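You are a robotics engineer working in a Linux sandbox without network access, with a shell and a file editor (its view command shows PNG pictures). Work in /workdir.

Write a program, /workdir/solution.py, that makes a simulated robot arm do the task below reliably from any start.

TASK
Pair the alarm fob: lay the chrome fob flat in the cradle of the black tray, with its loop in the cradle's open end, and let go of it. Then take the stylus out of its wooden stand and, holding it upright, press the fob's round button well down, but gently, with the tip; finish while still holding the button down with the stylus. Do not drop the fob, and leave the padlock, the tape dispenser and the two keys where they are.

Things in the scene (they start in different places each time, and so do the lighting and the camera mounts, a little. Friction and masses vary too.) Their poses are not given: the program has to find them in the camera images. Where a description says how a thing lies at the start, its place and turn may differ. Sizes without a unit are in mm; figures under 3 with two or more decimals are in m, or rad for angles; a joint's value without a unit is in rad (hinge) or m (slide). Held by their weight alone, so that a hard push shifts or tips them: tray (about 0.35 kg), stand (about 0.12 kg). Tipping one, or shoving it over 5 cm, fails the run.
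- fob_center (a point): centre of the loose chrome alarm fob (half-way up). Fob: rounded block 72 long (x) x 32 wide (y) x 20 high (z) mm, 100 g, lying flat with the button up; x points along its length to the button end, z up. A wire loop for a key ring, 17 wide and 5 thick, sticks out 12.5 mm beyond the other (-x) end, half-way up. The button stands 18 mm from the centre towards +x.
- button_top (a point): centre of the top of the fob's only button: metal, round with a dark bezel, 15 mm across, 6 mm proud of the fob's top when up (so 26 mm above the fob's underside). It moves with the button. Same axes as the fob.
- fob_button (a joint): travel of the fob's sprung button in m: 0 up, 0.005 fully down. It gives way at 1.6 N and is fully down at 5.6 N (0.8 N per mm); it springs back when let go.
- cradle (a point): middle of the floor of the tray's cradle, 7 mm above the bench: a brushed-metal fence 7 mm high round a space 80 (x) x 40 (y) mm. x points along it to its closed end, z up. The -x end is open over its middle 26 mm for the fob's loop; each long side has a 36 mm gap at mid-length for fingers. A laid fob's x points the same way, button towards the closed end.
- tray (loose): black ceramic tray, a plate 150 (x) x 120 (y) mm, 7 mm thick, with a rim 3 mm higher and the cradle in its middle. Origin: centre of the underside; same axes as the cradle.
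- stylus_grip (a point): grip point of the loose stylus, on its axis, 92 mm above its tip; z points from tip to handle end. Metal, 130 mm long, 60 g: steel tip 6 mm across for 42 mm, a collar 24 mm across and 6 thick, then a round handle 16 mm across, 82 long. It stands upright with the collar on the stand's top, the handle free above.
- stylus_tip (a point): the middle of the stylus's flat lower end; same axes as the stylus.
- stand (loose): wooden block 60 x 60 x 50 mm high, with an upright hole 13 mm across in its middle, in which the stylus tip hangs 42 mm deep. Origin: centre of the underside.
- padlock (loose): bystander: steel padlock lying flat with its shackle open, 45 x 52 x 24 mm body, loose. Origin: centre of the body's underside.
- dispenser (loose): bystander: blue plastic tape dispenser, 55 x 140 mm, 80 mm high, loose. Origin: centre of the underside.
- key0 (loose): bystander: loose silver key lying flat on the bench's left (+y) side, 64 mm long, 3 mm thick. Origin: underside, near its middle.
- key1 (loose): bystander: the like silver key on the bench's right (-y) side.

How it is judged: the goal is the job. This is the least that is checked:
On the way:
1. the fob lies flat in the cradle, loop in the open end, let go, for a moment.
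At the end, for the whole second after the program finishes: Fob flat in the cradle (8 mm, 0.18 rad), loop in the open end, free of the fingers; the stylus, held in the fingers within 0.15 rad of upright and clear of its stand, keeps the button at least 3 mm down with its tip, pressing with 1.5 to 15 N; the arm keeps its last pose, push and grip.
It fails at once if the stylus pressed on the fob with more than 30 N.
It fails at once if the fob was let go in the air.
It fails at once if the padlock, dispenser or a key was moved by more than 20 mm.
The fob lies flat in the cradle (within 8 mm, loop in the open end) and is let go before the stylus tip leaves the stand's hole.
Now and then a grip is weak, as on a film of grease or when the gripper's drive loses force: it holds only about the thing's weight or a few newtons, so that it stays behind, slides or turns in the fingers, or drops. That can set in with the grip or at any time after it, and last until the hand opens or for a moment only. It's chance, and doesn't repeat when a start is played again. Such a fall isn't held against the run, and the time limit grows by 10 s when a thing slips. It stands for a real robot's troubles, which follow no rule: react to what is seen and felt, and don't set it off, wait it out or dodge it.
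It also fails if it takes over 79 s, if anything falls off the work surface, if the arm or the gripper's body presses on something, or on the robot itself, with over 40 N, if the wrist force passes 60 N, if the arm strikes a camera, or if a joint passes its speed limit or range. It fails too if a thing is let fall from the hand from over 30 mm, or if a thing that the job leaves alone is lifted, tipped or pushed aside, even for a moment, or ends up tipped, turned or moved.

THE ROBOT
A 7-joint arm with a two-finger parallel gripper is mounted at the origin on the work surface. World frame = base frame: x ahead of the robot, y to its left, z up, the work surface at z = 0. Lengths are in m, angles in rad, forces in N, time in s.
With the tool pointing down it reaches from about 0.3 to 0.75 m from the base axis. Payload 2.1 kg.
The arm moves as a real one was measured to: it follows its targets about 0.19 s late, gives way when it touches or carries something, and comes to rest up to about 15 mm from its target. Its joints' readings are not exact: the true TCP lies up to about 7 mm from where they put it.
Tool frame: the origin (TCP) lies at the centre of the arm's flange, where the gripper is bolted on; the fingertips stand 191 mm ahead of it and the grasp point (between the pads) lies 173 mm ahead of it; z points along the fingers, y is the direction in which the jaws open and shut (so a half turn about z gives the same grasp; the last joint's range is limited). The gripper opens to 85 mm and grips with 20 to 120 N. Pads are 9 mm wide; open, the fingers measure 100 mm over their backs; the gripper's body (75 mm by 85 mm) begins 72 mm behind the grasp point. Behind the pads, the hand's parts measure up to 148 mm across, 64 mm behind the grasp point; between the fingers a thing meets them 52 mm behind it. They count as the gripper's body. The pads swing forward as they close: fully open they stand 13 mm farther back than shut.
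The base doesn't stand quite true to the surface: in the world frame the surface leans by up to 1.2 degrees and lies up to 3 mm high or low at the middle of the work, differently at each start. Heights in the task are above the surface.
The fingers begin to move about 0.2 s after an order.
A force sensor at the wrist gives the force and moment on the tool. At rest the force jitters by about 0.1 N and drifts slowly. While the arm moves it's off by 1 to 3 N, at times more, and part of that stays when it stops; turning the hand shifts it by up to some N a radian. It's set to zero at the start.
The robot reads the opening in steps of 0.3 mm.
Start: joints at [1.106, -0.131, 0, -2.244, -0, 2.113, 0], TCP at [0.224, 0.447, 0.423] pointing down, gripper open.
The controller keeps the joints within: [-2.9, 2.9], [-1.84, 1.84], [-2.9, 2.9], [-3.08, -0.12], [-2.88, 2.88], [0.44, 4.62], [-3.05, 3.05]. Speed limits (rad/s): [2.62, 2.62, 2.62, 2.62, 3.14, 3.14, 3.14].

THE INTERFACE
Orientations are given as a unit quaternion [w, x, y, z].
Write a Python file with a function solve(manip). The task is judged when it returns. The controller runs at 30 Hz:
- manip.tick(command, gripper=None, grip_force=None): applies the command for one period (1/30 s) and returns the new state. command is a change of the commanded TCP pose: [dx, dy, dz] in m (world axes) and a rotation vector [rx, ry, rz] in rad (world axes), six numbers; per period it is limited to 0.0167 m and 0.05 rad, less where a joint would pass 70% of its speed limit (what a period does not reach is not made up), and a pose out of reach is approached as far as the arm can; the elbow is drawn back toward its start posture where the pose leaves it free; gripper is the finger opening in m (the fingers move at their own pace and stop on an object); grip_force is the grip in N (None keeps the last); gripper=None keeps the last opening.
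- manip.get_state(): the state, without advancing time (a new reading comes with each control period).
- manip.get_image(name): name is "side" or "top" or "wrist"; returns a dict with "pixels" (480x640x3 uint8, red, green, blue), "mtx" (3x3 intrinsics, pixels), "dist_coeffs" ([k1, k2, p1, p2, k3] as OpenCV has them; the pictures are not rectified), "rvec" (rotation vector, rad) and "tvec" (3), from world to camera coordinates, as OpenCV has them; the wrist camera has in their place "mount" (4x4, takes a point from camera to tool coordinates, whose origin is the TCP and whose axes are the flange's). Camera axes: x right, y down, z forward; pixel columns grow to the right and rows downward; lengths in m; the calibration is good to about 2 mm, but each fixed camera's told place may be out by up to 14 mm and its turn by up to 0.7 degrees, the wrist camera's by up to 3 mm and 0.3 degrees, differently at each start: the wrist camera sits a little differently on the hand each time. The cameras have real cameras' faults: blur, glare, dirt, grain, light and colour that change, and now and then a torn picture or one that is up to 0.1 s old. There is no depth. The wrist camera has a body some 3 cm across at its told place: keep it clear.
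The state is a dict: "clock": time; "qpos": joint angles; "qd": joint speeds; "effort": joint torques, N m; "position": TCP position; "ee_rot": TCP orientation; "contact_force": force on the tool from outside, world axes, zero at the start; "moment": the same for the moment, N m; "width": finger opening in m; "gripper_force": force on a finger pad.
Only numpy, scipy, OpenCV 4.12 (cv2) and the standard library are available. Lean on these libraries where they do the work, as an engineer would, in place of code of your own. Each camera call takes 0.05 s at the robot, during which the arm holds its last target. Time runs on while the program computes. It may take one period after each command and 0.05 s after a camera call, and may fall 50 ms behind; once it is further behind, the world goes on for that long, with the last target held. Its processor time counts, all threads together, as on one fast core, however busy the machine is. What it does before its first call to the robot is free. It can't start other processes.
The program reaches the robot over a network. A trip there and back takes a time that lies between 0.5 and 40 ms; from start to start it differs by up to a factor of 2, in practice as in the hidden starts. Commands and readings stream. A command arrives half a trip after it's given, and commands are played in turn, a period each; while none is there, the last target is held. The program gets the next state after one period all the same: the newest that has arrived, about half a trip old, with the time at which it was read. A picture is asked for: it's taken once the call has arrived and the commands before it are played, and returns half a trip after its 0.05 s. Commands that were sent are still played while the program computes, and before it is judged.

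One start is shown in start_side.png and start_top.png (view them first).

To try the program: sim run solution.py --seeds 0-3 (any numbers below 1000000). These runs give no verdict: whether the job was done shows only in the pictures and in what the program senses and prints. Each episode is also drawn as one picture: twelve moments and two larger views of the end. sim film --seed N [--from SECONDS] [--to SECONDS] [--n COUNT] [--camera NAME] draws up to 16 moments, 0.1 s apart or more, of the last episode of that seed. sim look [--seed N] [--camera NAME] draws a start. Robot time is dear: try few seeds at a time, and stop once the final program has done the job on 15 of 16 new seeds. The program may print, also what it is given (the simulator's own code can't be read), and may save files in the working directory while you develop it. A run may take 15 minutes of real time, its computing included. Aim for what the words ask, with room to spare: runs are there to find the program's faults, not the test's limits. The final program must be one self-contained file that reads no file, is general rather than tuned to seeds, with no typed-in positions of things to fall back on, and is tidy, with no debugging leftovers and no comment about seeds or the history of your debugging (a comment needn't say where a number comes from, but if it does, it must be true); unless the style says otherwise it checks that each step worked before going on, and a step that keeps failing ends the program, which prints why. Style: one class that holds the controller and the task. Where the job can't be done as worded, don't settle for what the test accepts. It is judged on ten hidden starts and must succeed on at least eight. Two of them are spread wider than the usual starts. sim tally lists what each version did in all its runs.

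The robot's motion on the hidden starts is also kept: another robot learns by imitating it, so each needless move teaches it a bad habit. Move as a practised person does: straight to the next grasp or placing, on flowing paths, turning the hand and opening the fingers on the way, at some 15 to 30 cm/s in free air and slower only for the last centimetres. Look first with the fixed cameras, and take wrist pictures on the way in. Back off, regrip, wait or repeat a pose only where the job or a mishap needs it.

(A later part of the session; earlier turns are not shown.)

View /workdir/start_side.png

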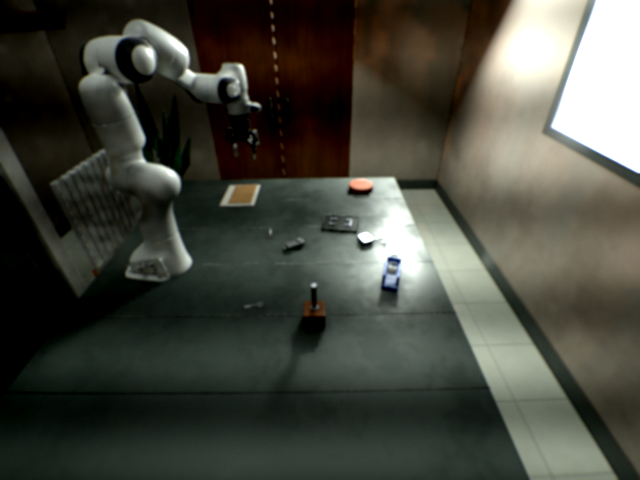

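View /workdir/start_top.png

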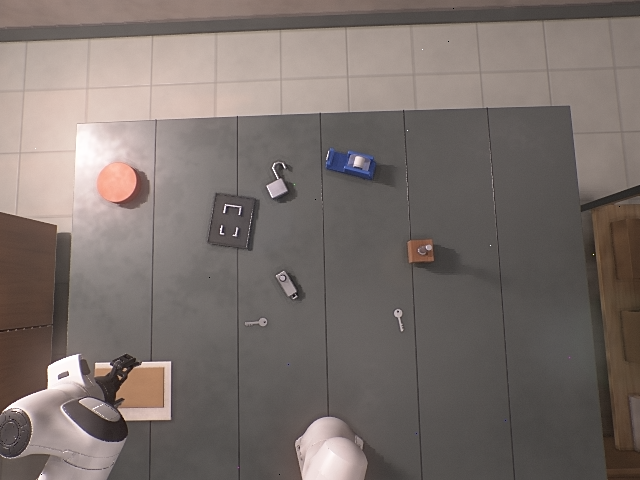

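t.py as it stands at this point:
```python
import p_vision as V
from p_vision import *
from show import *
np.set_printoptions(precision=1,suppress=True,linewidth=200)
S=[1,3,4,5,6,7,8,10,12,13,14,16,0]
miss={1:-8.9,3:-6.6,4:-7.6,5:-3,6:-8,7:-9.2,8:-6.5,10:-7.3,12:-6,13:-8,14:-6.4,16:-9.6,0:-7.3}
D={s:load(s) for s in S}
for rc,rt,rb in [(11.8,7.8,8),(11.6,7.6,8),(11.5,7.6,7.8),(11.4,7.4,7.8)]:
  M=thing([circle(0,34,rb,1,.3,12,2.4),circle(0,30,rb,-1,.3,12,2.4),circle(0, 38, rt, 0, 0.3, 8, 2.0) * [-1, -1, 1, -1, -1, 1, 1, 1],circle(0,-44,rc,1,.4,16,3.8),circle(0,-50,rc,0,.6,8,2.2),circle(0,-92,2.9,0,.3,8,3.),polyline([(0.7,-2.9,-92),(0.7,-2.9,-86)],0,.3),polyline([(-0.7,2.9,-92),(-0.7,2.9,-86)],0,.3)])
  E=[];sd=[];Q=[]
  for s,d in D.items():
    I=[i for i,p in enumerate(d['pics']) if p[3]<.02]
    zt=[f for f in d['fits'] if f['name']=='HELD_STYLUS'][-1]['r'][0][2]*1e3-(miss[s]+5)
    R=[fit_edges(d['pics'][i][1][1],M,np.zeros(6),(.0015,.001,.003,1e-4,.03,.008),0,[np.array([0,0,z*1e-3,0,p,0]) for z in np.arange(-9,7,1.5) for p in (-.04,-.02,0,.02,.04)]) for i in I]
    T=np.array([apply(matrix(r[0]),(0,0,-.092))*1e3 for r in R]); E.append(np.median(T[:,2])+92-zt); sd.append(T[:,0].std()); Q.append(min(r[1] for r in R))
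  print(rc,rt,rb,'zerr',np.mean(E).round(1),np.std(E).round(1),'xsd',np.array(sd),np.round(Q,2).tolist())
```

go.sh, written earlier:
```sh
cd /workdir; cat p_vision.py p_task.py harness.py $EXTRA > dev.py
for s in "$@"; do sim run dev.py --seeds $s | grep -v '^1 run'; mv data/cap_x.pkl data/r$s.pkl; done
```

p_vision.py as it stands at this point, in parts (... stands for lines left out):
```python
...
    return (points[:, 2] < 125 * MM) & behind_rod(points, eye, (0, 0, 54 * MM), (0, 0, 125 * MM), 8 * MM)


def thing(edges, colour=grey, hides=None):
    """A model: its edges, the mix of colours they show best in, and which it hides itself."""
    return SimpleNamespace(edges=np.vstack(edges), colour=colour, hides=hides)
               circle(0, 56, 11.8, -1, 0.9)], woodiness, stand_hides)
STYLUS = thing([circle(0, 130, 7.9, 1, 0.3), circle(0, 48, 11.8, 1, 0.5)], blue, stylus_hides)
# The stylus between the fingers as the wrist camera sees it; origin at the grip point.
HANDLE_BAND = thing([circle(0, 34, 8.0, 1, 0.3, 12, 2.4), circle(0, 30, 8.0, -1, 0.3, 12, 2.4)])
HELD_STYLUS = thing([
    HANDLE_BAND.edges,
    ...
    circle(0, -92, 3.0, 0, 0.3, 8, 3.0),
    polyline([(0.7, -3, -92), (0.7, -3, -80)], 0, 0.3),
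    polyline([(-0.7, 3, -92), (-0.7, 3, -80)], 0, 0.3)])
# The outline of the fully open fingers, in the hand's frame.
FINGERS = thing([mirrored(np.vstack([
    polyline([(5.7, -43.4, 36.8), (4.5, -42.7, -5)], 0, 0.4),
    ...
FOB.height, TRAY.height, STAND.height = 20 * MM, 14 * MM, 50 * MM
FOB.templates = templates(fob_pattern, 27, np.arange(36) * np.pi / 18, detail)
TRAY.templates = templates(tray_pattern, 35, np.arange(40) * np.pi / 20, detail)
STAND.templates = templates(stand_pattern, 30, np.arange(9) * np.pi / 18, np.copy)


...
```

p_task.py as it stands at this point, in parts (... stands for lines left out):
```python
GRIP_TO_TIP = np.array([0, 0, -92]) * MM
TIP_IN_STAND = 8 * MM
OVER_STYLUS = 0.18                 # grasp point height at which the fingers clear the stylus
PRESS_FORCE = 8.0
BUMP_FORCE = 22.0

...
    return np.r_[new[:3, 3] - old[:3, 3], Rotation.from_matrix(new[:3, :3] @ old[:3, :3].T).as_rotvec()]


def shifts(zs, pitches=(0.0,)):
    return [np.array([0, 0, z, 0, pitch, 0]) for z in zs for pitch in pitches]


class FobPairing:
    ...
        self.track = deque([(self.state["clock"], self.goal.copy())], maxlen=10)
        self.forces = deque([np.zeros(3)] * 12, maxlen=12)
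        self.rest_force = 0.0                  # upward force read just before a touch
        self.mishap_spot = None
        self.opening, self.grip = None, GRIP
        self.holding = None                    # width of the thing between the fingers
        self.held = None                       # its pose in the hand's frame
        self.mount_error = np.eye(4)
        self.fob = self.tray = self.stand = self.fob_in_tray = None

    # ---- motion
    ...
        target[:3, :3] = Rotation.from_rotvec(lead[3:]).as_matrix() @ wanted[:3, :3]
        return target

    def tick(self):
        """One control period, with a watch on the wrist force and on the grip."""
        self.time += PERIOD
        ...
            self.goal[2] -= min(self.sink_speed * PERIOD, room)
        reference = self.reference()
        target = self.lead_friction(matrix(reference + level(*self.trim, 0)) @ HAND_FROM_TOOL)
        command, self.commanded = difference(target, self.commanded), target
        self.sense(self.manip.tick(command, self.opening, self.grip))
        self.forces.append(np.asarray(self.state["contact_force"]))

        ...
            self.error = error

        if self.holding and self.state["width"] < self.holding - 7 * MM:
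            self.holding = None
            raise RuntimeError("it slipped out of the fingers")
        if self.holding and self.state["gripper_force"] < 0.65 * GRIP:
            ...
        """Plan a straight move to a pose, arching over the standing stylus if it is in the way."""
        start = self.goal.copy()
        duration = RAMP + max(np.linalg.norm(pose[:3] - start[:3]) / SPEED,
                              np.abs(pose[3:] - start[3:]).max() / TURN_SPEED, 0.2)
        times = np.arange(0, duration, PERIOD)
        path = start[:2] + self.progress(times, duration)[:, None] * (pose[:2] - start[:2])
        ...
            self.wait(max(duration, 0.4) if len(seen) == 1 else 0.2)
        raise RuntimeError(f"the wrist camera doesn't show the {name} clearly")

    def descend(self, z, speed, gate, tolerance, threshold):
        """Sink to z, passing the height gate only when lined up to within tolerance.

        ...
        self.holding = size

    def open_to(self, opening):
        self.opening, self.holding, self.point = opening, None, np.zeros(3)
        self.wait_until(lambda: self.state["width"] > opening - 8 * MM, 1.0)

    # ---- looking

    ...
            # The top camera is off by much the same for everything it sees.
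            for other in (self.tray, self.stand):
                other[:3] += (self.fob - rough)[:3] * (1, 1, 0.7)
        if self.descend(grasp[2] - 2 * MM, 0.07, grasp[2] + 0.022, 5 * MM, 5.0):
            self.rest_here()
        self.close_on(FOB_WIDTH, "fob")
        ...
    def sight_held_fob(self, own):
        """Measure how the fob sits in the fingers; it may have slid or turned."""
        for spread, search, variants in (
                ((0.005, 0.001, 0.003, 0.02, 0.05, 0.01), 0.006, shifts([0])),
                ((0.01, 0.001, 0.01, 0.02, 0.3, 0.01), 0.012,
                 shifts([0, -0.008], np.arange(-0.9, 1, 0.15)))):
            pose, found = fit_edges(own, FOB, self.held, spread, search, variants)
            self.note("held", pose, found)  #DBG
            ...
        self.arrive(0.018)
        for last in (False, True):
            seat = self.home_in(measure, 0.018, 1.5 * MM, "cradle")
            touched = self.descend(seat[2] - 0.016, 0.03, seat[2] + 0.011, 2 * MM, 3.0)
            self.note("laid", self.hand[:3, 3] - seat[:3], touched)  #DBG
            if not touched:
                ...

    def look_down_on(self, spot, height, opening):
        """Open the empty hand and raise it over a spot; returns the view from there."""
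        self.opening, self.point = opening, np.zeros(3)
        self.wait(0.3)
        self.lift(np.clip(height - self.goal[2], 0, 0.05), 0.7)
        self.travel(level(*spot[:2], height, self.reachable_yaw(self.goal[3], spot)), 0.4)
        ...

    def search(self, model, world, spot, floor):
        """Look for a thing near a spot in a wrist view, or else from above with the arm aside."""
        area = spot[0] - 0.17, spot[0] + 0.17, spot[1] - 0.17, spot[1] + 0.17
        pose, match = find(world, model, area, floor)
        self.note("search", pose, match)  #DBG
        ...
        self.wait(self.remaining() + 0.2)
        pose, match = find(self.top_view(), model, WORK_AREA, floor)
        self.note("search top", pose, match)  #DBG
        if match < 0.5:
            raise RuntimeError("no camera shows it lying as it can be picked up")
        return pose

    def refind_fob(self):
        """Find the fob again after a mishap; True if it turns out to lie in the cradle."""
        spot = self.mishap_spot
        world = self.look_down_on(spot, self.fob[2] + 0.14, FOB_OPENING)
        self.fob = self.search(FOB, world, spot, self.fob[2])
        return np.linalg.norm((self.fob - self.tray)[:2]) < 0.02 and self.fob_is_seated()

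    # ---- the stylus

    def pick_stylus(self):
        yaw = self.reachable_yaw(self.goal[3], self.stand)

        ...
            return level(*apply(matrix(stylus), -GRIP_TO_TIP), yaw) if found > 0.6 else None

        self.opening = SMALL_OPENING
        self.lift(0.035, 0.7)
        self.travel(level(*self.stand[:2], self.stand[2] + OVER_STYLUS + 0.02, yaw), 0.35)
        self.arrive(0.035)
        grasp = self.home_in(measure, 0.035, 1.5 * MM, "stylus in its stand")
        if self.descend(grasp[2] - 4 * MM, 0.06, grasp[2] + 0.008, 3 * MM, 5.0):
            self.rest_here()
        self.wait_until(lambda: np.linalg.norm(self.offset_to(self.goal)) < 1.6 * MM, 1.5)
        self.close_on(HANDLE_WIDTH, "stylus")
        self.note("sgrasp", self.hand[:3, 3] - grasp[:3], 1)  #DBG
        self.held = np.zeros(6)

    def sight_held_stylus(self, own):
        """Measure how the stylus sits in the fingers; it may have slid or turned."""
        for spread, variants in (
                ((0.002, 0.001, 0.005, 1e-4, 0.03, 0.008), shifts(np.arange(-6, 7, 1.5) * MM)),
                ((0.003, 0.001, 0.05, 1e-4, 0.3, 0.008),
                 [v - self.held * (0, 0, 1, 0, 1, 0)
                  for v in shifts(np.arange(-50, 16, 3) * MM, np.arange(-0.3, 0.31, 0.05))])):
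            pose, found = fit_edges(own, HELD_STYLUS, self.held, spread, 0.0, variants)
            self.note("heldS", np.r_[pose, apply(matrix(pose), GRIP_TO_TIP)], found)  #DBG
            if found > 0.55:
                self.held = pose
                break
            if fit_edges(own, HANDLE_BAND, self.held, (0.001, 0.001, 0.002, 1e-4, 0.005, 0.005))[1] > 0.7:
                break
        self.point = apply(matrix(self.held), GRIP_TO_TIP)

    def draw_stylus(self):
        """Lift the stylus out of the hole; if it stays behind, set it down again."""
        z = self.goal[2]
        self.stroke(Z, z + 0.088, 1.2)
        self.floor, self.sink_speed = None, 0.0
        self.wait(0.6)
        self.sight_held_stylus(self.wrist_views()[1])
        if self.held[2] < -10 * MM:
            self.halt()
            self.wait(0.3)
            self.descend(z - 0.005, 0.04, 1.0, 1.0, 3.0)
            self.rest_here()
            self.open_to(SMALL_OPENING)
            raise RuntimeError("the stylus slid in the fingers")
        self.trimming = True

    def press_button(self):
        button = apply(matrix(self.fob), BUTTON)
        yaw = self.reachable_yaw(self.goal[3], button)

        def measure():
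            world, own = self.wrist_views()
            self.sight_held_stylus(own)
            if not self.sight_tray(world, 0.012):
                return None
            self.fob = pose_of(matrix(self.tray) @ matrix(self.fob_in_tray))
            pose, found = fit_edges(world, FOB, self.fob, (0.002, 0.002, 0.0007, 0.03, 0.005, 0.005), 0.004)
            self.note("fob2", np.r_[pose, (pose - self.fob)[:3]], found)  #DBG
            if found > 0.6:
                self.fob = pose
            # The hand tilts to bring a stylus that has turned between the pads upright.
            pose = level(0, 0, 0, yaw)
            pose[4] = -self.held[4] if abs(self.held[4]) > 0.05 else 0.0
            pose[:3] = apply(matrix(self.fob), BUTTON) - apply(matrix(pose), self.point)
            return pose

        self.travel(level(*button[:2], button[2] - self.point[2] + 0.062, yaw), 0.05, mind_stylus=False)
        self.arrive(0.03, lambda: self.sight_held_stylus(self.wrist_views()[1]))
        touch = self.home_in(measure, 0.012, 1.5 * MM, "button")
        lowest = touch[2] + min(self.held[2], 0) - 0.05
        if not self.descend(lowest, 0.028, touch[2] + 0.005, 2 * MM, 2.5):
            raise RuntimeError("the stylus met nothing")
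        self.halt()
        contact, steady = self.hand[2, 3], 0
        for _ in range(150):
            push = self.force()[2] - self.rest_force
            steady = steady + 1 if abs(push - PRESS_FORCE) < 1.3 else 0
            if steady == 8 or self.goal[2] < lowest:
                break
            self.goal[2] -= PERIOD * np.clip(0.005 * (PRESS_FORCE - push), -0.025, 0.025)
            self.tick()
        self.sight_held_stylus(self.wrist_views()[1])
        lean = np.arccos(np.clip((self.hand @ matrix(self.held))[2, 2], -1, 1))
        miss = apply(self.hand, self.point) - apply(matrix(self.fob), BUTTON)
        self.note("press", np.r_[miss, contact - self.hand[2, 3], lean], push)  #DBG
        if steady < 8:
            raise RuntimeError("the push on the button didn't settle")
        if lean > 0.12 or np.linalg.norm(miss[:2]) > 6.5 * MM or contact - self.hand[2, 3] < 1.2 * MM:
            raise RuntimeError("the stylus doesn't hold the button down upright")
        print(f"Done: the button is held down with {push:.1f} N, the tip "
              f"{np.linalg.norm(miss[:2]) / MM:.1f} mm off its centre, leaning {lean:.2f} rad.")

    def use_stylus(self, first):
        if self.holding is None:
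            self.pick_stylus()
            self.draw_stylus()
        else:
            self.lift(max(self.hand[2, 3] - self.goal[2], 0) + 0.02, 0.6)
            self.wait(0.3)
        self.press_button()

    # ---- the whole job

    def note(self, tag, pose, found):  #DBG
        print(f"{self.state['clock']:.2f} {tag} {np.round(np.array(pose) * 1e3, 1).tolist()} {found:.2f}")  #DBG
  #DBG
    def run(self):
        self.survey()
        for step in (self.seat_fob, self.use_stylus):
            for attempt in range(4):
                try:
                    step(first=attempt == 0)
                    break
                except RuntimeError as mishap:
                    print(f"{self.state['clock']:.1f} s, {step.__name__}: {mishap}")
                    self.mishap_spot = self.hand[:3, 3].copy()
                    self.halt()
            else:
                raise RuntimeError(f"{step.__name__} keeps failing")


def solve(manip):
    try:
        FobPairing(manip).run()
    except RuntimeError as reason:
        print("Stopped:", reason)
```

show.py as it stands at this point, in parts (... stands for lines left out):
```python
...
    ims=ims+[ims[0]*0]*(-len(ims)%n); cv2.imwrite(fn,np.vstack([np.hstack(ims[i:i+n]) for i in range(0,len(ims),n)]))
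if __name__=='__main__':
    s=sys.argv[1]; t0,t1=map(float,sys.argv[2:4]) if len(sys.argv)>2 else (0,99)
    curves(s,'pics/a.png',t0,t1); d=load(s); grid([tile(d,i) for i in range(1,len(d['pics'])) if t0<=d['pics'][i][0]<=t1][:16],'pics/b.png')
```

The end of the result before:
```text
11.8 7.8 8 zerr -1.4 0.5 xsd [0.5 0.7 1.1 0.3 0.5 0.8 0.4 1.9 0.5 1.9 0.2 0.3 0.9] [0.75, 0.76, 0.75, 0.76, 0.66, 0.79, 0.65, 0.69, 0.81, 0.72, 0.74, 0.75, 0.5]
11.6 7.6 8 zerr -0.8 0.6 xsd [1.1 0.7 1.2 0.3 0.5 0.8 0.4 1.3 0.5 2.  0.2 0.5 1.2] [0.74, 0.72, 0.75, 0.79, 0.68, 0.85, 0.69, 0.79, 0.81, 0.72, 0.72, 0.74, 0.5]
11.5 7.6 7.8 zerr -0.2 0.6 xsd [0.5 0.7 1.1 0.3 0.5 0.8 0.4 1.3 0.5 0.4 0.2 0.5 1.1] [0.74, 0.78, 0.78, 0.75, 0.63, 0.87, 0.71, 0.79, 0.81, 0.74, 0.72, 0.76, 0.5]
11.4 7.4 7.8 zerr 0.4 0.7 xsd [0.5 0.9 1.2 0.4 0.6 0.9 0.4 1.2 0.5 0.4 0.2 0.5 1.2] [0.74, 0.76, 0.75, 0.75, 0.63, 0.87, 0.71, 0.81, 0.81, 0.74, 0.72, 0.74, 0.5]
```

```bash
cd /workdir; python3 - <<'E'
s=open('p_vision.py').read()
a=s.index("HANDLE_BAND = "); b=s.index("# The outline of the fully")
s=s[:a]+'''HANDLE_BAND = thing([circle(0, 34, 7.8, 1, 0.3, 12, 2.4), circle(0, 30, 7.8, -1, 0.3, 12, 2.4)])
HELD_STYLUS = thing([
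    HANDLE_BAND.edges,
    circle(0, 38, 7.6, 0, 0.3, 8, 2.0) * [-1, -1, 1, -1, -1, 1, 1, 1],
    circle(0, -44, 11.5, 1, 0.4, 16, 3.8),
    circle(0, -50, 11.5, 0, 0.6, 8, 2.2),
    circle(0, -92, 2.9, 0, 0.3, 8, 3.0),
    polyline([(0.7, -2.9, -92), (0.7, -2.9, -86)], 0, 0.3),
    polyline([(-0.7, 2.9, -92), (-0.7, 2.9, -86)], 0, 0.3)])
'''+s[b:]
open('p_vision.py','w').write(s)
s=open('p_task.py').read()
a=s.index("    def sight_held_stylus"); b=s.index("    def draw_stylus")
s=s[:a]+'''    def sight_held_stylus(self, own):
        """Measure how the stylus sits in the fingers; it may have slid or turned."""
        def attempt(spread, slides, turns):
            pose, found = fit_edges(own, HELD_STYLUS, self.gripped, spread, 0.0, shifts(slides, turns))
            _, band = fit_edges(own, HANDLE_BAND, pose, [3e-4] * 3 + [1e-3] * 3)
            self.note("heldS", np.r_[pose, apply(matrix(pose), GRIP_TO_TIP), band], found)  #DBG
            return pose if found > 0.45 and band > 0.6 else None

        pose = attempt((0.0015, 0.001, 0.003, 1e-4, 0.03, 0.008), np.arange(-7.5, 8, 1.5) * MM,
                       np.arange(-2, 3) * 0.02)
        if pose is None:
            pose = attempt((0.003, 0.001, 0.05, 1e-4, 0.3, 0.008),
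                           np.arange(-48, 17, 2) * MM - self.gripped[2],
                           np.arange(-6, 7) * 0.05 - self.gripped[4])
            if pose is None:
                return
            self.gripped = pose
        if np.linalg.norm(apply(matrix(pose), GRIP_TO_TIP) - self.point) < 4 * MM:
            pose = (pose + self.held) / 2
        self.held, self.point = pose, apply(matrix(pose), GRIP_TO_TIP)

'''+s[b:]
s=s.replace("        self.held = np.zeros(6)\n","        self.held = self.gripped = np.zeros(6)\n")
s=s.replace("        self.mount_error = np.eye(4)\n","        self.gripped = None                    # the stylus's pose there when it last settled\n        self.mount_error = np.eye(4)\n")
s=s.replace("seat[2] - 0.016, 0.03,","seat[2] - 0.016, 0.024,")
open('p_task.py','w').write(s)
E
cat > x_drop.py <<'E'

_run0 = FobPairing.run
def _run(self):
    self.survey(); self.fob_in_tray=None
    self.pick_stylus(); self.draw_stylus()
    self.travel(level(*self.tray[:2], 0.19, self.goal[3]), 0.05, False)
    self.wait(0.9); self.opening=0.022; self.holding=None; self.wait(0.35); spot=self.hand[:3,3].copy(); self.halt()
    self.look_down_on(spot, 0.18, 0.05)
    for k in range(3): self.wait(1.0); self.wrist_views()
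FobPairing.run=_run
E
EXTRA=x_drop.py bash go.sh 0 11 18 2 | grep -E 'ran|peaks|pict'; for s in 0 11 18 2; do cp data/r$s.pkl data/d$s.pkl; done; cat > t.py <<'E'
from show import *
grid([tile(load(s),i,.75,(0,0,640,480)) for s in (0,11,18,2) for i in (-4,-3,-2,-1)],'pics/b.png')
E
python3 t.py
```

View /workdir/pics/b.png

```text
seed 0: ran (13.45 s, 0.21 s of it while the program computed)
  peaks (forces smoothed over 0.04 s; joint_speed as a share of its limit): {'wrist_N': 2.61, 'joint_speed': 0.2}
seed 0 drawn, picture: /workdir/pics/film_52_0.png
seed 11: ran (15.02 s, 0.2 s of it while the program computed)
  peaks (forces smoothed over 0.04 s; joint_speed as a share of its limit): {'wrist_N': 3.81, 'joint_speed': 0.28}
seed 11 drawn, picture: /workdir/pics/film_53_11.png
seed 18: ran (15.12 s, 0.28 s of it while the program computed)
  peaks (forces smoothed over 0.04 s; joint_speed as a share of its limit): {'wrist_N': 3.95, 'joint_speed': 0.25}
seed 18 drawn, picture: /workdir/pics/film_54_18.png
seed 2: ran (13.16 s, 0.17 s of it while the program computed)
  peaks (forces smoothed over 0.04 s; joint_speed as a share of its limit): {'wrist_N': 3.38, 'joint_speed': 0.16}
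seed 2 drawn, picture: /workdir/pics/film_55_2.png
```

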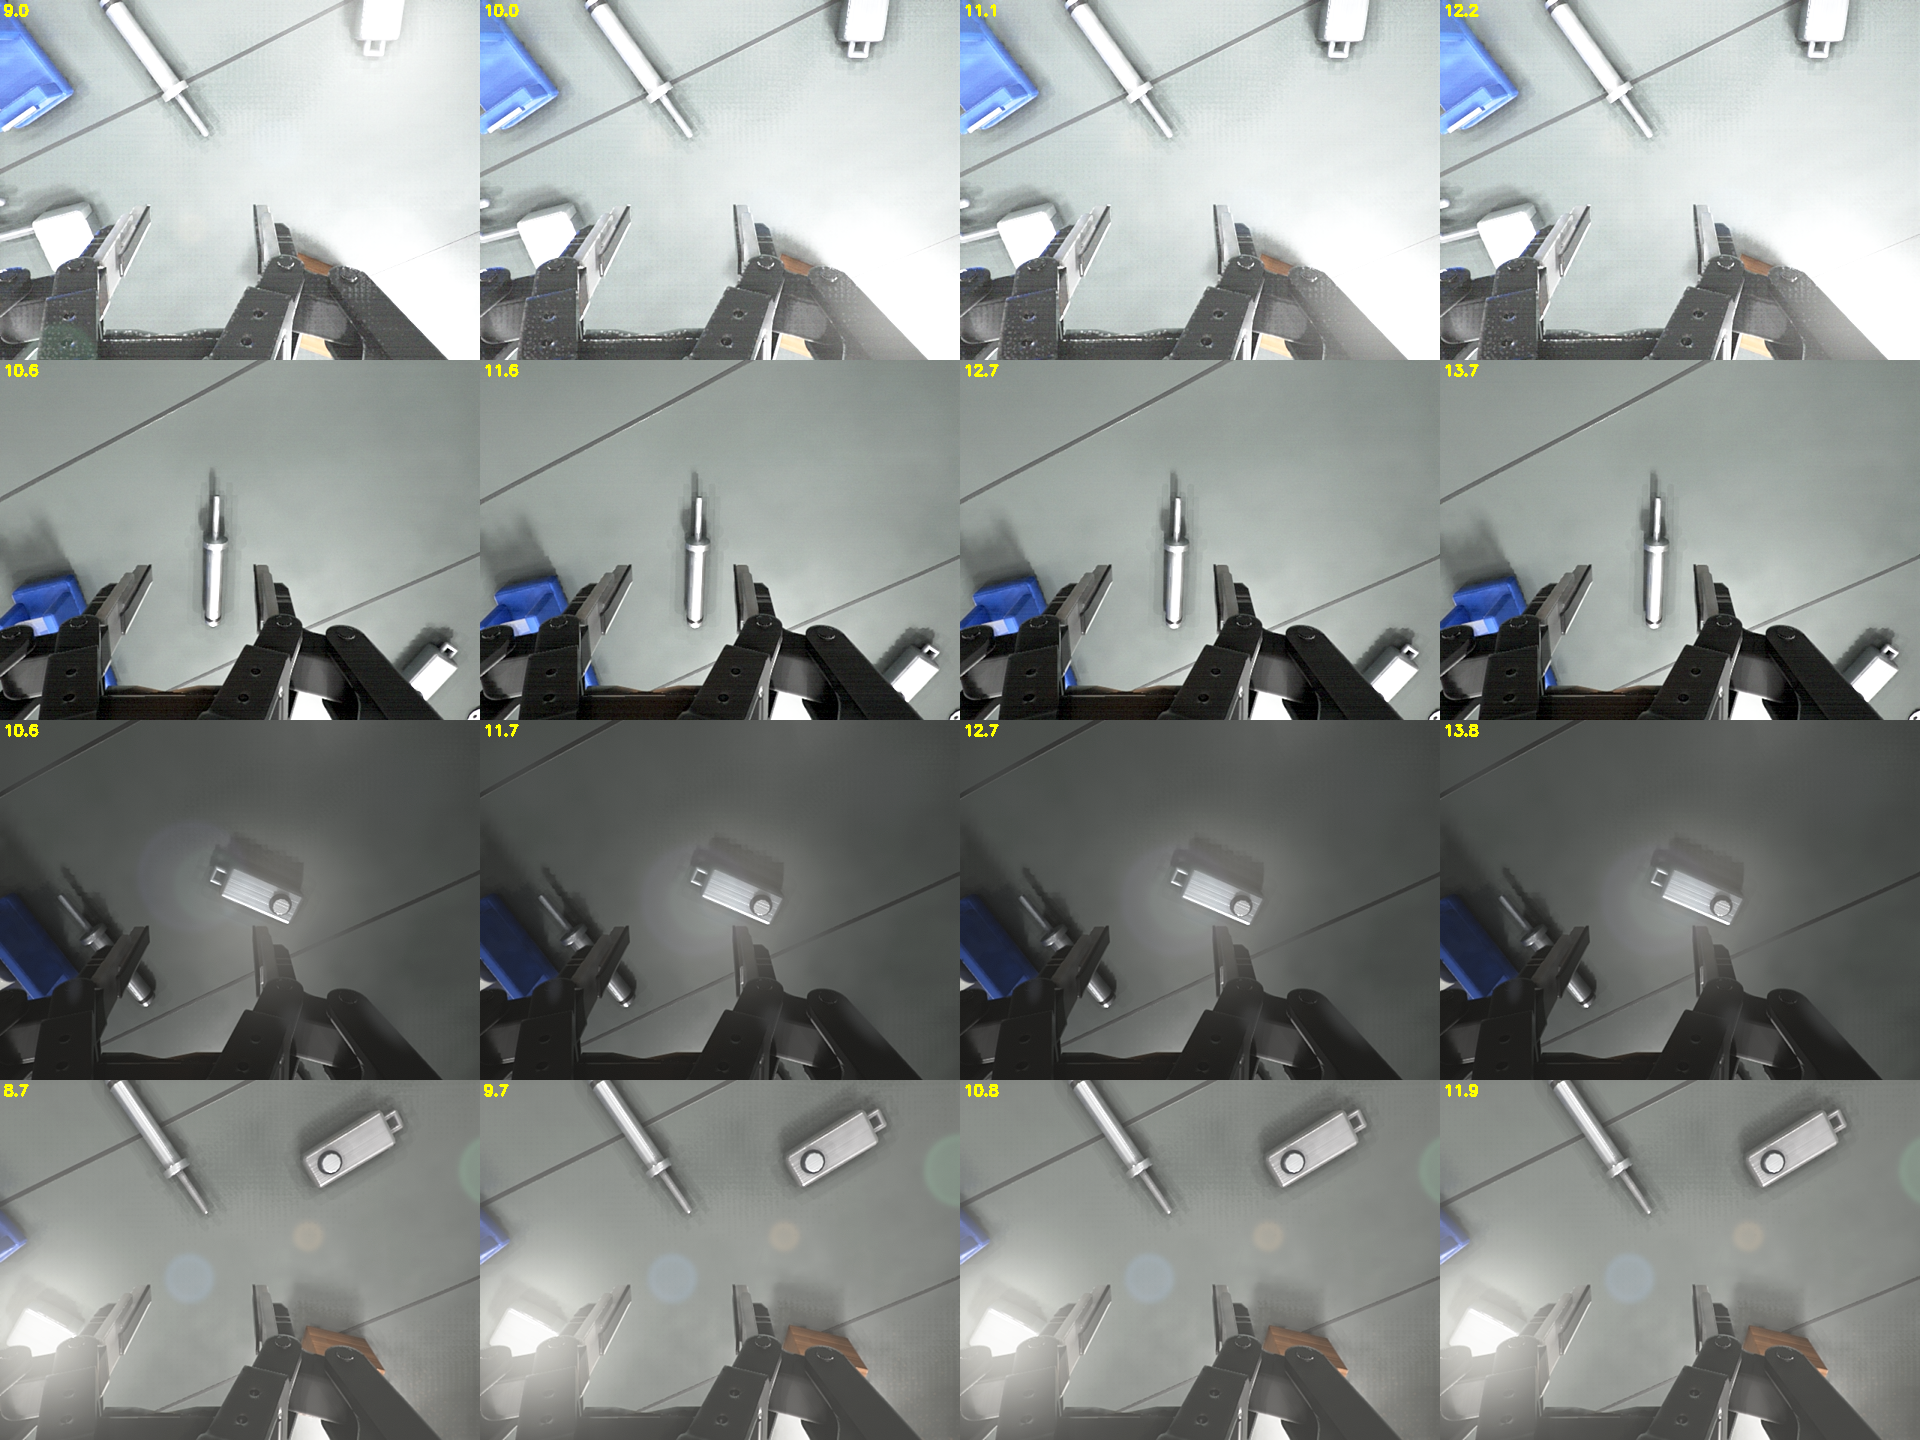

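```bash
cd /workdir; python3 - <<'E'
s=open('p_vision.py').read()
s=s.replace('''    polyline([(0.7, -2.9, -92), (0.7, -2.9, -86)], 0, 0.3),
    polyline([(-0.7, 2.9, -92), (-0.7, 2.9, -86)], 0, 0.3)])
''','''    polyline([(0.7, -2.9, -92), (0.7, -2.9, -56)], 0, 0.3),
    polyline([(-0.7, 2.9, -92), (-0.7, 2.9, -56)], 0, 0.3)], grey, collar_hides)
# A fallen stylus; origin on the bench below the grip point, x towards the handle's end.
LYING_STYLUS = thing([mirrored(polyline(
    [(38, 0, 8), (38, 7.5, 8), (-44, 7.5, 12), (-44, 11.5, 12), (-50, 11.5, 12), (-50, 2.8, 12),
     (-92, 2.8, 14), (-92, 0, 14)], 0, 0.8))])
''')
s=s.replace('''def thing(''','''def collar_hides(points, eye):
    """What the held stylus's collar hides of its tip."""
    collar = (0, 0, -47 * MM)
    return (points[:, 2] < -52 * MM) & behind_rod(points, eye, collar, collar, 11.5 * MM)


def thing(''')
s=s.replace('''CELL = 2''','''def stylus_pattern(x, y):
    return 1.0 * (box(x + 3, y, 82, 12) | box(x + 47, y, 6, 22) | box(x + 71, y, 42, 5))


CELL = 2''')
s=s.replace("STAND.templates =","LYING_STYLUS.height = 12 * MM\nLYING_STYLUS.templates = templates(stylus_pattern, 50, np.arange(72) * np.pi / 36, detail)\nSTAND.templates =")
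open('p_vision.py','w').write(s)

s=open('p_task.py').read()
s=s.replace('''def shifts(zs, pitches=(0.0,)):
    return [np.array([0, 0, z, 0, pitch, 0]) for z in zs for pitch in pitches]
''','''def slips(pose, slides, turns):
    """The changes of a held thing's pose when it turns between the pads and slides along its z."""
    return [np.array([slide * np.sin(pose[4] + turn), 0, slide * np.cos(pose[4] + turn), 0, turn, 0])
            for slide in slides for turn in turns]
''')
s=s.replace("0.006, shifts([0])),","0.006, [0.0]),").replace("shifts([0, -0.008], np.arange(-0.9, 1, 0.15))","slips(self.held, [0], np.arange(-0.9, 1, 0.15))")
s=s.replace("""self.gripped, spread, 0.0, shifts(slides, turns))""","""self.gripped, spread, 0.0,
                                    slips(self.gripped, slides, turns))""")
s=s.replace("""                           np.arange(-48, 17, 2) * MM - self.gripped[2],
                           np.arange(-6, 7) * 0.05 - self.gripped[4])""","""                           np.arange(-48, 50, 2) * MM, np.arange(-6, 7) * 0.05)""")
s=s.replace("np.abs(pose[3:] - start[3:]).max() / TURN_SPEED","np.linalg.norm(pose[3:] - start[3:]) / TURN_SPEED")
s=s.replace("""        command, self.commanded = difference(target, self.commanded), target
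""","""        command, self.commanded = difference(target, self.commanded) + self.make_up(), target
""")
s=s.replace('''    def tick(self):''','''    def make_up(self):
        """Give back, once the arm is slow and free, motion that its limits have cut off."""
        due = self.references[0]
        step = np.abs(self.references[1] - due) / PERIOD
        if not self.trimming or step[:3].max() > 0.04 or step[3:].max() > 0.1 or self.force()[2] > 2:
            return np.zeros(6)
        error = difference(matrix(due), self.hand)
        usual = np.array([0.012, 0.012, 0.008, 0.04, 0.04, 0.04])
        return 2.5 * PERIOD * (error - np.clip(error, -usual, usual))

    def tick(self):''')
s=s.replace("""            self.holding = None
            raise""","""            self.holding, self.left_at = None, self.hand[:3, 3].copy()
            raise""")
s=s.replace("        self.mishap_spot = None\n","        self.left_at = None                    # where the hand last parted from a thing\n        self.stylus_stands = True\n")
s=s.replace("                    self.mishap_spot = self.hand[:3, 3].copy()\n","")
s=s.replace("""opening, None, np.zeros(3)
""","""opening, None, np.zeros(3)
        self.left_at = self.hand[:3, 3].copy()
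""")
s=s.replace("""        spot = self.mishap_spot
""","""        spot = self.fob if self.left_at is None else self.left_at
""")
s=s.replace("""        self.opening, self.point = opening, np.zeros(3)
        self.wait(0.3)""","""        self.opening, self.point = opening, np.zeros(3)
        self.wait(0.3)""")
s=s.replace("area = spot[0] - 0.17, spot[0] + 0.17, spot[1] - 0.17, spot[1] + 0.17","reach = 0.14 + model.templates.half * CELL\n        area = spot[0] - reach, spot[0] + reach, spot[1] - reach, spot[1] + reach")
s=s.replace("""        if match < 0.5:
            raise""","""        if match < 0.45:
            raise""")
s=s.replace("""        self.lift(0.035, 0.7)
""","""        self.lift(np.clip(self.stand[2] + OVER_STYLUS - self.goal[2], 0, 0.035), 0.7)
""")
a=s.index("    def draw_stylus"); b=s.index("    # ---- the whole job")
s=s[:a]+'''    def draw_stylus(self):
        """Grip the stylus and lift it out of the hole; if it stays behind, take a new grip."""
        z = self.goal[2]
        for _ in range(3):
            self.close_on(HANDLE_WIDTH, "stylus")
            self.held = self.gripped = np.zeros(6)
            self.halt()
            self.stroke(Z, z + 0.088, 1.2)
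            self.wait(0.6)
            self.sight_held_stylus(self.wrist_views()[1])
            self.trimming = True
            if self.held[2] > -12 * MM:
                return
            print(f"{self.state['clock']:.1f} s: the stylus stays behind; taking a new grip")
            self.halt()
            self.wait(0.3)
            if self.descend(z, 0.04, 3.0):
                self.rest_here()
            self.open_to(SMALL_OPENING)
            self.trimming = True
            self.descend(z, 0.04, 5.0)
        raise RuntimeError("the stylus keeps sliding in the fingers")

    def pick_fallen_stylus(self):
        """Take the lying stylus with the hand tilted, so that the opposite tilt stands it up."""
        bench = (self.tray[2] + self.stand[2]) / 2
        world = self.look_down_on(self.left_at, bench + 0.22, SMALL_OPENING)
        stylus = self.search(LYING_STYLUS, world, self.left_at, bench)

        def grasp():
            pose = np.r_[stylus[:4], FALLEN_TILT, 0.0]
            pose[:3] += (0, 0, 10 * MM) + apply(matrix(pose * (0, 0, 0, 1, 1, 1)), (0, 0, 8 * MM))
            return pose

        def measure():
            pose, found = fit_edges(self.wrist_views()[0], LYING_STYLUS, level(*stylus[:4]),
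                                    (0.02, 0.02, 0.004, 0.1, 0.02, 1e-4), 0.025, SMALL_TURNS)
            self.note("lying", pose, found)  #DBG
            if found < 0.5:
                return None
            stylus[:] = pose
            return grasp()

        above = grasp() + level(0, 0, 0.11)
        bearing = np.arctan2(above[1], above[0])
        above[3] = self.reachable_yaw(bearing + wrap(above[3] - bearing), above)
        self.travel(above)
        self.arrive(0.03)
        self.wait(0.3)
        low = self.home_in(measure, 0.04, 3 * MM, "fallen stylus")[2]
        self.descend(low - 0.015, 0.03, 3.0, low + 0.025, 4 * MM)
        self.rest_here()
        self.close_on(HANDLE_WIDTH, "fallen stylus")
        self.held = self.gripped = np.array([0, 0, -8 * MM, 0, np.pi / 2 - FALLEN_TILT, 0])
        self.lift(bench + 0.17 - self.goal[2], 1.3)
        self.wait(0.9)
        self.sight_held_stylus(self.wrist_views()[1])

    def upright_over(self, spot, yaw):
        """The hand's pose with the stylus upright and its tip on a spot."""
        pose = level(0, 0, 0, yaw)
        pose[4] = -self.held[4] if abs(self.held[4]) > 0.05 else 0.0
        pose[:3] = spot - apply(matrix(pose) @ matrix(self.held), GRIP_TO_TIP)
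        return pose

    def push(self, lowest, ticks):
        """Regulate the downward push until it has been right for some ticks; returns it."""
        steady = 0
        for _ in range(150):
            push = self.force()[2] - self.rest_force
            steady = steady + 1 if abs(push - PRESS_FORCE) < 1.3 else 0
            if steady == ticks:
                return push
            step = PERIOD * np.clip(0.005 * (PRESS_FORCE - push), -0.025, 0.025)
            self.goal[2] = max(self.goal[2] - step, lowest)
            self.tick()
        raise RuntimeError("the push on the button doesn't settle")

    def press_button(self):
        button = apply(matrix(self.fob), BUTTON)
        # A much tilted hand reaches best when it points away from the base.
        tilted = abs(self.held[4]) > 0.5
        yaw = np.arctan2(button[1], button[0]) if tilted else self.reachable_yaw(self.goal[3], button)

        def measure():
            world, own = self.wrist_views()
            self.sight_held_stylus(own)
            if not self.sight_tray(world, 0.02):
                return None
            self.fob = pose_of(matrix(self.tray) @ matrix(self.fob_in_tray))
            pose, found = fit_edges(world, FOB, self.fob, (0.002, 0.002, 0.0007, 0.03, 0.005, 0.005),
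                                    0.004)
            self.note("fob2", np.r_[pose, (pose - self.fob)[:3]], found)  #DBG
            if found > 0.6:
                self.fob = pose
            return self.upright_over(apply(matrix(self.fob), BUTTON), yaw)

        self.travel(self.upright_over(button + (0, 0, 0.062), yaw), 0.05, mind_stylus=False)
        self.arrive(0.03, lambda: self.sight_held_stylus(self.wrist_views()[1]))
        touch = self.home_in(measure, 0.012, 1.5 * MM, "button")[2]
        # Leave room for the arm's give, and for the stylus sliding up as far as the palm.
        lowest = touch + min(self.held[2], 0) - 0.05
        if not self.descend(lowest, 0.028, 2.5, touch + 0.005, 2 * MM):
            raise RuntimeError("the stylus met nothing")
        self.halt()
        contact = self.hand[2, 3]
        self.push(lowest, 7)
        self.trimming = False
        self.sight_held_stylus(self.wrist_views()[1])
        push = self.push(lowest, 3)
        lean = np.arccos(np.clip((self.hand @ matrix(self.held))[2, 2], -1, 1))
        miss = np.linalg.norm((apply(self.hand, self.point) - apply(matrix(self.fob), BUTTON))[:2])
        self.note("press", np.r_[apply(self.hand, self.point) - apply(matrix(self.fob), BUTTON), contact - self.hand[2, 3], lean], push)  #DBG
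        if lean > 0.12 or miss > 6.5 * MM or contact - self.hand[2, 3] < 1.2 * MM:
            raise RuntimeError("the stylus doesn't hold the button down upright")
        print(f"Done: the button is held down with {push:.1f} N, the tip {miss / MM:.1f} mm off its "
              f"centre, leaning {lean:.2f} rad.")

    def use_stylus(self, first):
        if self.holding:
            self.lift(max(self.hand[2, 3] - self.goal[2], 0) + 0.02, 0.6)
            self.wait(0.4)
        else:
            # Lost over its stand, the stylus is likely back in the hole. If it isn't found where it
            # is thought to be, the next try looks in the other place.
            stands = self.stylus_stands
            if stands is None:
                stands = np.linalg.norm((self.left_at - self.stand)[:2]) < 0.02
            self.stylus_stands = not stands
            if stands:
                self.reach_stylus()
                self.stylus_stands = None
                self.draw_stylus()
            else:
                self.pick_fallen_stylus()
                self.stylus_stands = None
        self.press_button()

'''.replace("(self.left_at - self.stand)[:2]","self.left_at[:2] - self.stand[:2]")+s[b:]
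s=s.replace("def pick_stylus","def reach_stylus").replace("""        self.close_on(HANDLE_WIDTH, "stylus")
        self.note("sgrasp", self.hand[:3, 3] - grasp[:3], 1)  #DBG
        self.held = self.gripped = np.zeros(6)
""","""        self.note("sgrasp", self.hand[:3, 3] - grasp[:3], 1)  #DBG
""")
s=s.replace("def descend(self, z, speed, gate, tolerance, threshold):","def descend(self, z, speed, threshold, gate=np.inf, tolerance=np.inf):")
s=s.replace("0.07, grasp[2] + 0.022, 5 * MM, 5.0)","0.07, 5.0, grasp[2] + 0.022, 5 * MM)").replace("0.024, seat[2] + 0.011, 2 * MM, 3.0)","0.024, 3.0, seat[2] + 0.011, 2 * MM)").replace("0.06, grasp[2] + 0.008, 3 * MM, 5.0)","0.06, 5.0, grasp[2] + 0.008, 3 * MM)")
s=s.replace("PRESS_FORCE = 8.0","FALLEN_TILT = 0.7                  # of the hand when it takes a fallen stylus\nPRESS_FORCE = 8.0")
open('p_task.py','w').write(s)
E
cat > t.py <<'E'
import p_vision as V,time
from p_vision import *
from show import *
np.set_printoptions(precision=1,suppress=True,linewidth=200)
for s in (0,11,18,2):
    d=pickle.load(open(f'data/d{s}.pkl','rb')); v=d['pics'][-1][1][0]; c=d['log'][-1]['pose']; t=time.time()
    p,m=find(v,LYING_STYLUS,(c[0]-.24,c[0]+.24,c[1]-.24,c[1]+.24),0.003); t=time.time()-t
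    print(s,p*1e3,m,t,fit_edges(v,LYING_STYLUS,p,(.02,.02,.01,.1,.06,.06),.008)[1])
E
python3 t.py
cat > x_drop.py <<'E'

_tick1, _n = FobPairing.tick, dict(done=False,k=0)
def _tick(self):
    if not _n['done'] and self.holding == HANDLE_WIDTH and np.linalg.norm(self.hand[:2,3]-self.stand[:2]) > DROP_AT:
        _n['k'] += 1; self.opening = 0.026 if _n['k'] < 7 else 0.0
        _n['done'] = _n['k'] >= 7
    _tick1(self)
FobPairing.tick = _tick
DROP_AT = 0.08
E
EXTRA=x_drop.py bash go.sh 11 2 | sed -n '/peaks/p;/slipped/,/drawn/p'
```

```text
0 [  652.    -41.2     3.  -1424.3     0.      0. ] 0.4698337912559509 0.04789304733276367 0.96875
11 [  559.9  -130.6     3.  -2103.4     0.      0. ] 0.38971588015556335 0.03720498085021973 0.63
18 [ 683.4  -61.4    3.  1652.7    0.     0. ] 0.3849291503429413 0.03714132308959961 0.58
2 [  588.     -7.4     3.  -1466.1     0.      0. ] 0.709848940372467 0.03662586212158203 0.9230769230769231
  peaks (forces smoothed over 0.04 s; joint_speed as a share of its limit): {'wrist_N': 7.43, 'joint_speed': 0.59}
    16.2 s, use_stylus: it slipped out of the fingers
    17.98 search [576.4, -89.8, 2.6, 1292.3, 0.0, 0.0] 0.67
    20.42 lying [575.4, -92.8, -5.5, 1284.2, 0.1, 0.0] 0.97
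    20.88 lying [574.6, -92.8, -5.2, 1291.2, -0.6, 0.0] 0.90
    24.42 heldS [3.1, 0.8, -5.0, -0.0, 859.8, 6.4, -66.6, 1.3, -65.0, 625.0] 0.65
    26.28 heldS [2.7, 0.6, -4.6, -0.0, 868.3, 1.1, -67.5, 0.7, -64.0, 625.0] 0.72
    26.65 heldS [2.8, 0.5, -4.8, -0.0, 866.9, 2.0, -67.4, 0.7, -64.3, 625.0] 0.76
    26.65 tray [679.6, 283.4, -23.9, -377.1, 0.2, -3.0] 0.73
    26.65 fob2 [676.8, 284.4, -17.1, -384.1, 0.2, -2.2, -3.3, -0.7, -0.3] 0.55
    27.42 heldS [2.9, 0.5, -5.0, -0.0, 876.3, 4.0, -67.8, 0.9, -63.9, 666.7] 0.76
    27.42 tray [680.2, 275.1, -23.5, -407.9, 0.4, 2.7] 0.64
    27.42 fob2 [679.2, 280.6, -16.4, -381.5, -0.4, 2.0, -1.5, 3.8, 0.0] 0.44
    27.68 heldS [2.7, 0.4, -4.8, -0.0, 875.3, 5.0, -67.9, 0.9, -63.7, 666.7] 0.74
    27.68 tray [674.1, 274.1, -17.7, -376.3, 1.6, 10.7] 0.59
    27.88 heldS [3.0, 0.5, -5.0, -0.0, 853.8, 1.2, -66.4, 0.6, -65.4, 625.0] 0.66
    27.88 tray [672.2, 273.4, -15.8, -363.6, 2.3, 9.5] 0.63
    27.88 fob2 [672.6, 278.7, -8.6, -351.0, 1.2, 8.9, -0.0, 3.7, 0.2] 0.42
    28.15 heldS [3.0, 0.5, -5.0, -0.0, 861.9, 1.7, -66.9, 0.6, -64.9, 666.7] 0.67
    28.15 tray [672.2, 273.8, -15.5, -369.1, 2.4, 6.2] 0.66
    28.15 fob2 [672.1, 279.1, -8.4, -359.6, 1.4, 5.8, -0.5, 3.6, 0.2] 0.38
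    30.58 heldS [3.0, 0.6, -5.2, -0.0, 879.4, 3.3, -67.9, 0.9, -63.8, 625.0] 0.61
    30.65 press [1.0, -0.1, -9.9, 0.9, 12.2] 7.33
    30.6 s, use_stylus: the stylus doesn't hold the button down upright
    31.62 heldS [2.7, 0.4, -4.7, -0.0, 868.1, 3.8, -67.5, 0.7, -64.1, 625.0] 0.75
    31.98 heldS [2.9, 0.4, -5.0, -0.0, 869.7, 1.8, -67.4, 0.6, -64.4, 625.0] 0.75
    31.98 tray [672.1, 282.7, -21.4, -362.5, 3.6, 4.6] 0.96
    31.98 fob2 [674.4, 284.5, -14.2, -352.5, 3.7, 4.7, 1.9, 0.1, 0.2] 0.66
    32.51 heldS [2.7, 0.5, -4.7, -0.0, 878.0, 4.0, -68.1, 0.9, -63.5, 666.7] 0.74
    32.51 tray [671.7, 276.7, -20.0, -374.7, 5.7, 10.4] 0.74
    32.51 fob2 [666.9, 280.9, -13.4, -365.5, 4.7, 10.4, -5.3, 2.6, -0.5] 0.41
    32.77 heldS [2.9, 0.5, -4.9, -0.0, 870.7, 3.9, -67.5, 0.9, -64.2, 666.7] 0.75
    32.77 tray [669.5, 275.7, -18.0, -375.6, 6.2, 6.9] 0.67
    32.77 fob2 [665.1, 279.8, -11.5, -368.2, 5.1, 6.8, -4.9, 2.4, -0.5] 0.46
    33.02 heldS [2.9, 0.5, -5.0, -0.0, 873.3, 3.9, -67.6, 0.8, -64.1, 666.7] 0.76
    33.02 tray [668.4, 275.7, -17.2, -358.1, 0.9, 12.7] 0.69
    33.02 fob2 [664.5, 279.9, -10.5, -355.2, -0.1, 12.6, -4.4, 2.6, -0.4] 0.44
    35.15 heldS [2.8, 0.6, -4.6, -0.0, 881.0, 5.8, -68.2, 1.1, -63.1, 666.7] 0.65
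    35.22 press [2.3, 0.4, -8.5, 0.6, 7.5] 7.23
    35.2 s, use_stylus: the stylus doesn't hold the button down upright
    36.17 heldS [2.8, 0.4, -4.8, -0.0, 869.2, 3.7, -67.5, 0.7, -64.2, 625.0] 0.74
    36.53 heldS [2.9, 0.4, -4.9, -0.0, 870.0, 1.5, -67.4, 0.6, -64.3, 666.7] 0.75
    36.53 tray [672.0, 283.0, -22.6, -358.4, 3.5, 3.5] 0.96
    36.53 fob2 [673.9, 285.1, -15.5, -350.0, 3.6, 3.6, 1.4, 0.4, 0.2] 0.66
    37.06 heldS [2.8, 0.4, -4.9, -0.0, 877.0, 3.9, -68.0, 0.8, -63.7, 625.0] 0.75
    37.06 tray [670.8, 277.3, -20.3, -368.5, 5.5, 11.6] 0.70
    37.06 fob2 [666.0, 281.8, -13.7, -359.3, 4.3, 11.6, -5.2, 2.9, -0.4] 0.44
    37.32 heldS [2.9, 0.4, -5.1, -0.0, 872.8, 4.8, -67.6, 0.8, -64.2, 666.7] 0.73
    37.32 tray [668.8, 276.2, -18.5, -362.4, 0.8, 13.5] 0.68
    37.32 fob2 [664.6, 280.5, -11.9, -354.8, -0.1, 13.4, -4.6, 2.6, -0.4] 0.48
    37.58 heldS [2.8, 0.5, -4.8, -0.0, 870.0, 4.1, -67.5, 0.8, -64.1, 666.7] 0.75
    37.58 tray [667.7, 276.2, -17.5, -355.0, 1.0, 12.8] 0.69
    37.58 fob2 [663.8, 280.4, -10.9, -349.5, -0.0, 12.5, -4.3, 2.6, -0.4] 0.39
    39.57 heldS [2.8, 0.5, -4.6, -0.0, 871.9, 1.2, -67.6, 0.6, -63.8, 625.0] 0.64
    39.63 press [3.2, 0.3, -8.2, 0.6, 9.5] 7.20
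    39.6 s, use_stylus: the stylus doesn't hold the button down upright
    Stopped: use_stylus keeps failing
seed 11 drawn, picture: /workdir/pics/film_56_11.png
  peaks (forces smoothed over 0.04 s; joint_speed as a share of its limit): {'wrist_N': 8.36, 'joint_speed': 0.69}
    16.1 s, use_stylus: it slipped out of the fingers
    17.85 search [588.3, 11.8, 3.5, -1620.0, 0.0, 0.0] 0.72
    19.92 lying [586.5, 15.3, 0.2, -1607.8, -3.3, 0.0] 0.93
    20.38 lying [586.3, 15.6, -0.3, -1605.9, -2.4, -0.0] 0.93
    24.1 s, use_stylus: it slipped out of the fingers
    26.08 stand [537.9, 269.9, 11.3, 882.4, -17.0, -21.3] 0.82
    26.08 stylus [537.2, 270.4, 19.3, 882.4, -17.2, -27.4] 0.05
    26.28 stand [538.0, 270.3, 10.1, 888.2, -17.0, -20.9] 0.81
    26.28 stylus [538.8, 270.6, 18.1, 888.2, -11.8, -18.1] 0.12
    26.48 stand [537.5, 270.8, 10.7, 880.0, -11.4, -12.4] 0.81
    26.48 stylus [538.6, 270.6, 18.7, 880.0, -7.0, -5.2] 0.12
    26.68 stand [537.4, 270.6, 10.7, 879.3, -10.0, -10.3] 0.83
    26.68 stylus [538.8, 270.5, 18.7, 879.3, -4.4, -2.2] 0.10
    26.88 stand [537.6, 270.5, 10.6, 880.3, -11.6, -14.1] 0.81
    26.88 stylus [538.3, 271.9, 18.4, 880.3, -0.5, -16.7] 0.10
    27.08 stand [537.5, 270.5, 9.9, 880.1, -12.9, -13.5] 0.83
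    27.08 stylus [538.1, 272.4, 17.7, 880.1, 0.5, -19.0] 0.10
    27.28 stand [537.5, 270.6, 10.2, 880.0, -10.7, -12.5] 0.81
    27.28 stylus [538.2, 272.2, 18.1, 880.0, 1.9, -15.9] 0.10
    27.48 stand [537.5, 270.6, 10.3, 882.3, -11.7, -13.9] 0.81
    27.48 stylus [539.2, 271.6, 18.2, 882.3, 1.9, -9.1] 0.10
    27.68 stand [537.5, 270.6, 10.2, 881.0, -12.0, -14.5] 0.81
    27.68 stylus [539.2, 271.8, 18.0, 881.0, 2.5, -10.8] 0.10
    27.8 s, use_stylus: the wrist camera doesn't show the stylus in its stand clearly
    30.45 search [578.6, -2.0, 4.9, -1585.5, 0.0, 0.0] 0.71
    31.95 lying [575.5, 0.3, 0.4, -1608.6, -2.8, -0.0] 0.87
    32.42 lying [575.6, 1.2, 0.0, -1608.2, -1.7, -0.0] 0.91
    36.15 heldS [2.1, 0.6, -4.6, 0.0, 898.1, -0.5, -69.9, 0.6, -61.9, 666.7] 0.51
    38.21 heldS [2.4, -0.3, -5.2, 0.0, 882.3, -7.4, -68.7, -1.0, -63.7, 416.7] 0.67
    38.21 heldS [2.6, -0.3, -5.6, 0.0, 886.7, -7.0, -68.7, -1.0, -63.7, 458.3] 0.65
    38.67 heldS [2.4, -0.2, -5.2, 0.0, 876.6, -8.2, -68.3, -1.0, -64.1, 541.7] 0.69
    38.67 heldS [2.6, -0.3, -5.5, 0.0, 880.5, -7.6, -68.3, -1.0, -64.1, 541.7] 0.69
    38.67 tray [628.6, -231.8, 0.2, -463.4, 2.3, 8.6] 0.69
    38.67 fob2 [629.1, -232.2, 6.9, -447.0, 2.2, 8.0, -0.8, -0.1, -0.3] 0.87
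    39.26 heldS [2.4, -0.2, -5.3, 0.0, 888.0, -8.2, -69.0, -0.9, -63.3, 541.7] 0.74
    39.26 heldS [2.9, -0.2, -6.0, 0.0, 898.0, -7.9, -69.1, -0.9, -63.4, 583.3] 0.74
    39.26 tray [628.3, -231.6, 1.2, -463.4, -2.2, 8.2] 0.76
    39.26 fob2 [629.0, -231.8, 7.9, -459.0, -2.1, 7.9, -0.6, 0.2, -0.3] 0.82
    42.2 s, use_stylus: the arm can't line up
    Stopped: use_stylus keeps failing
seed 2 drawn, picture: /workdir/pics/film_57_2.png
```

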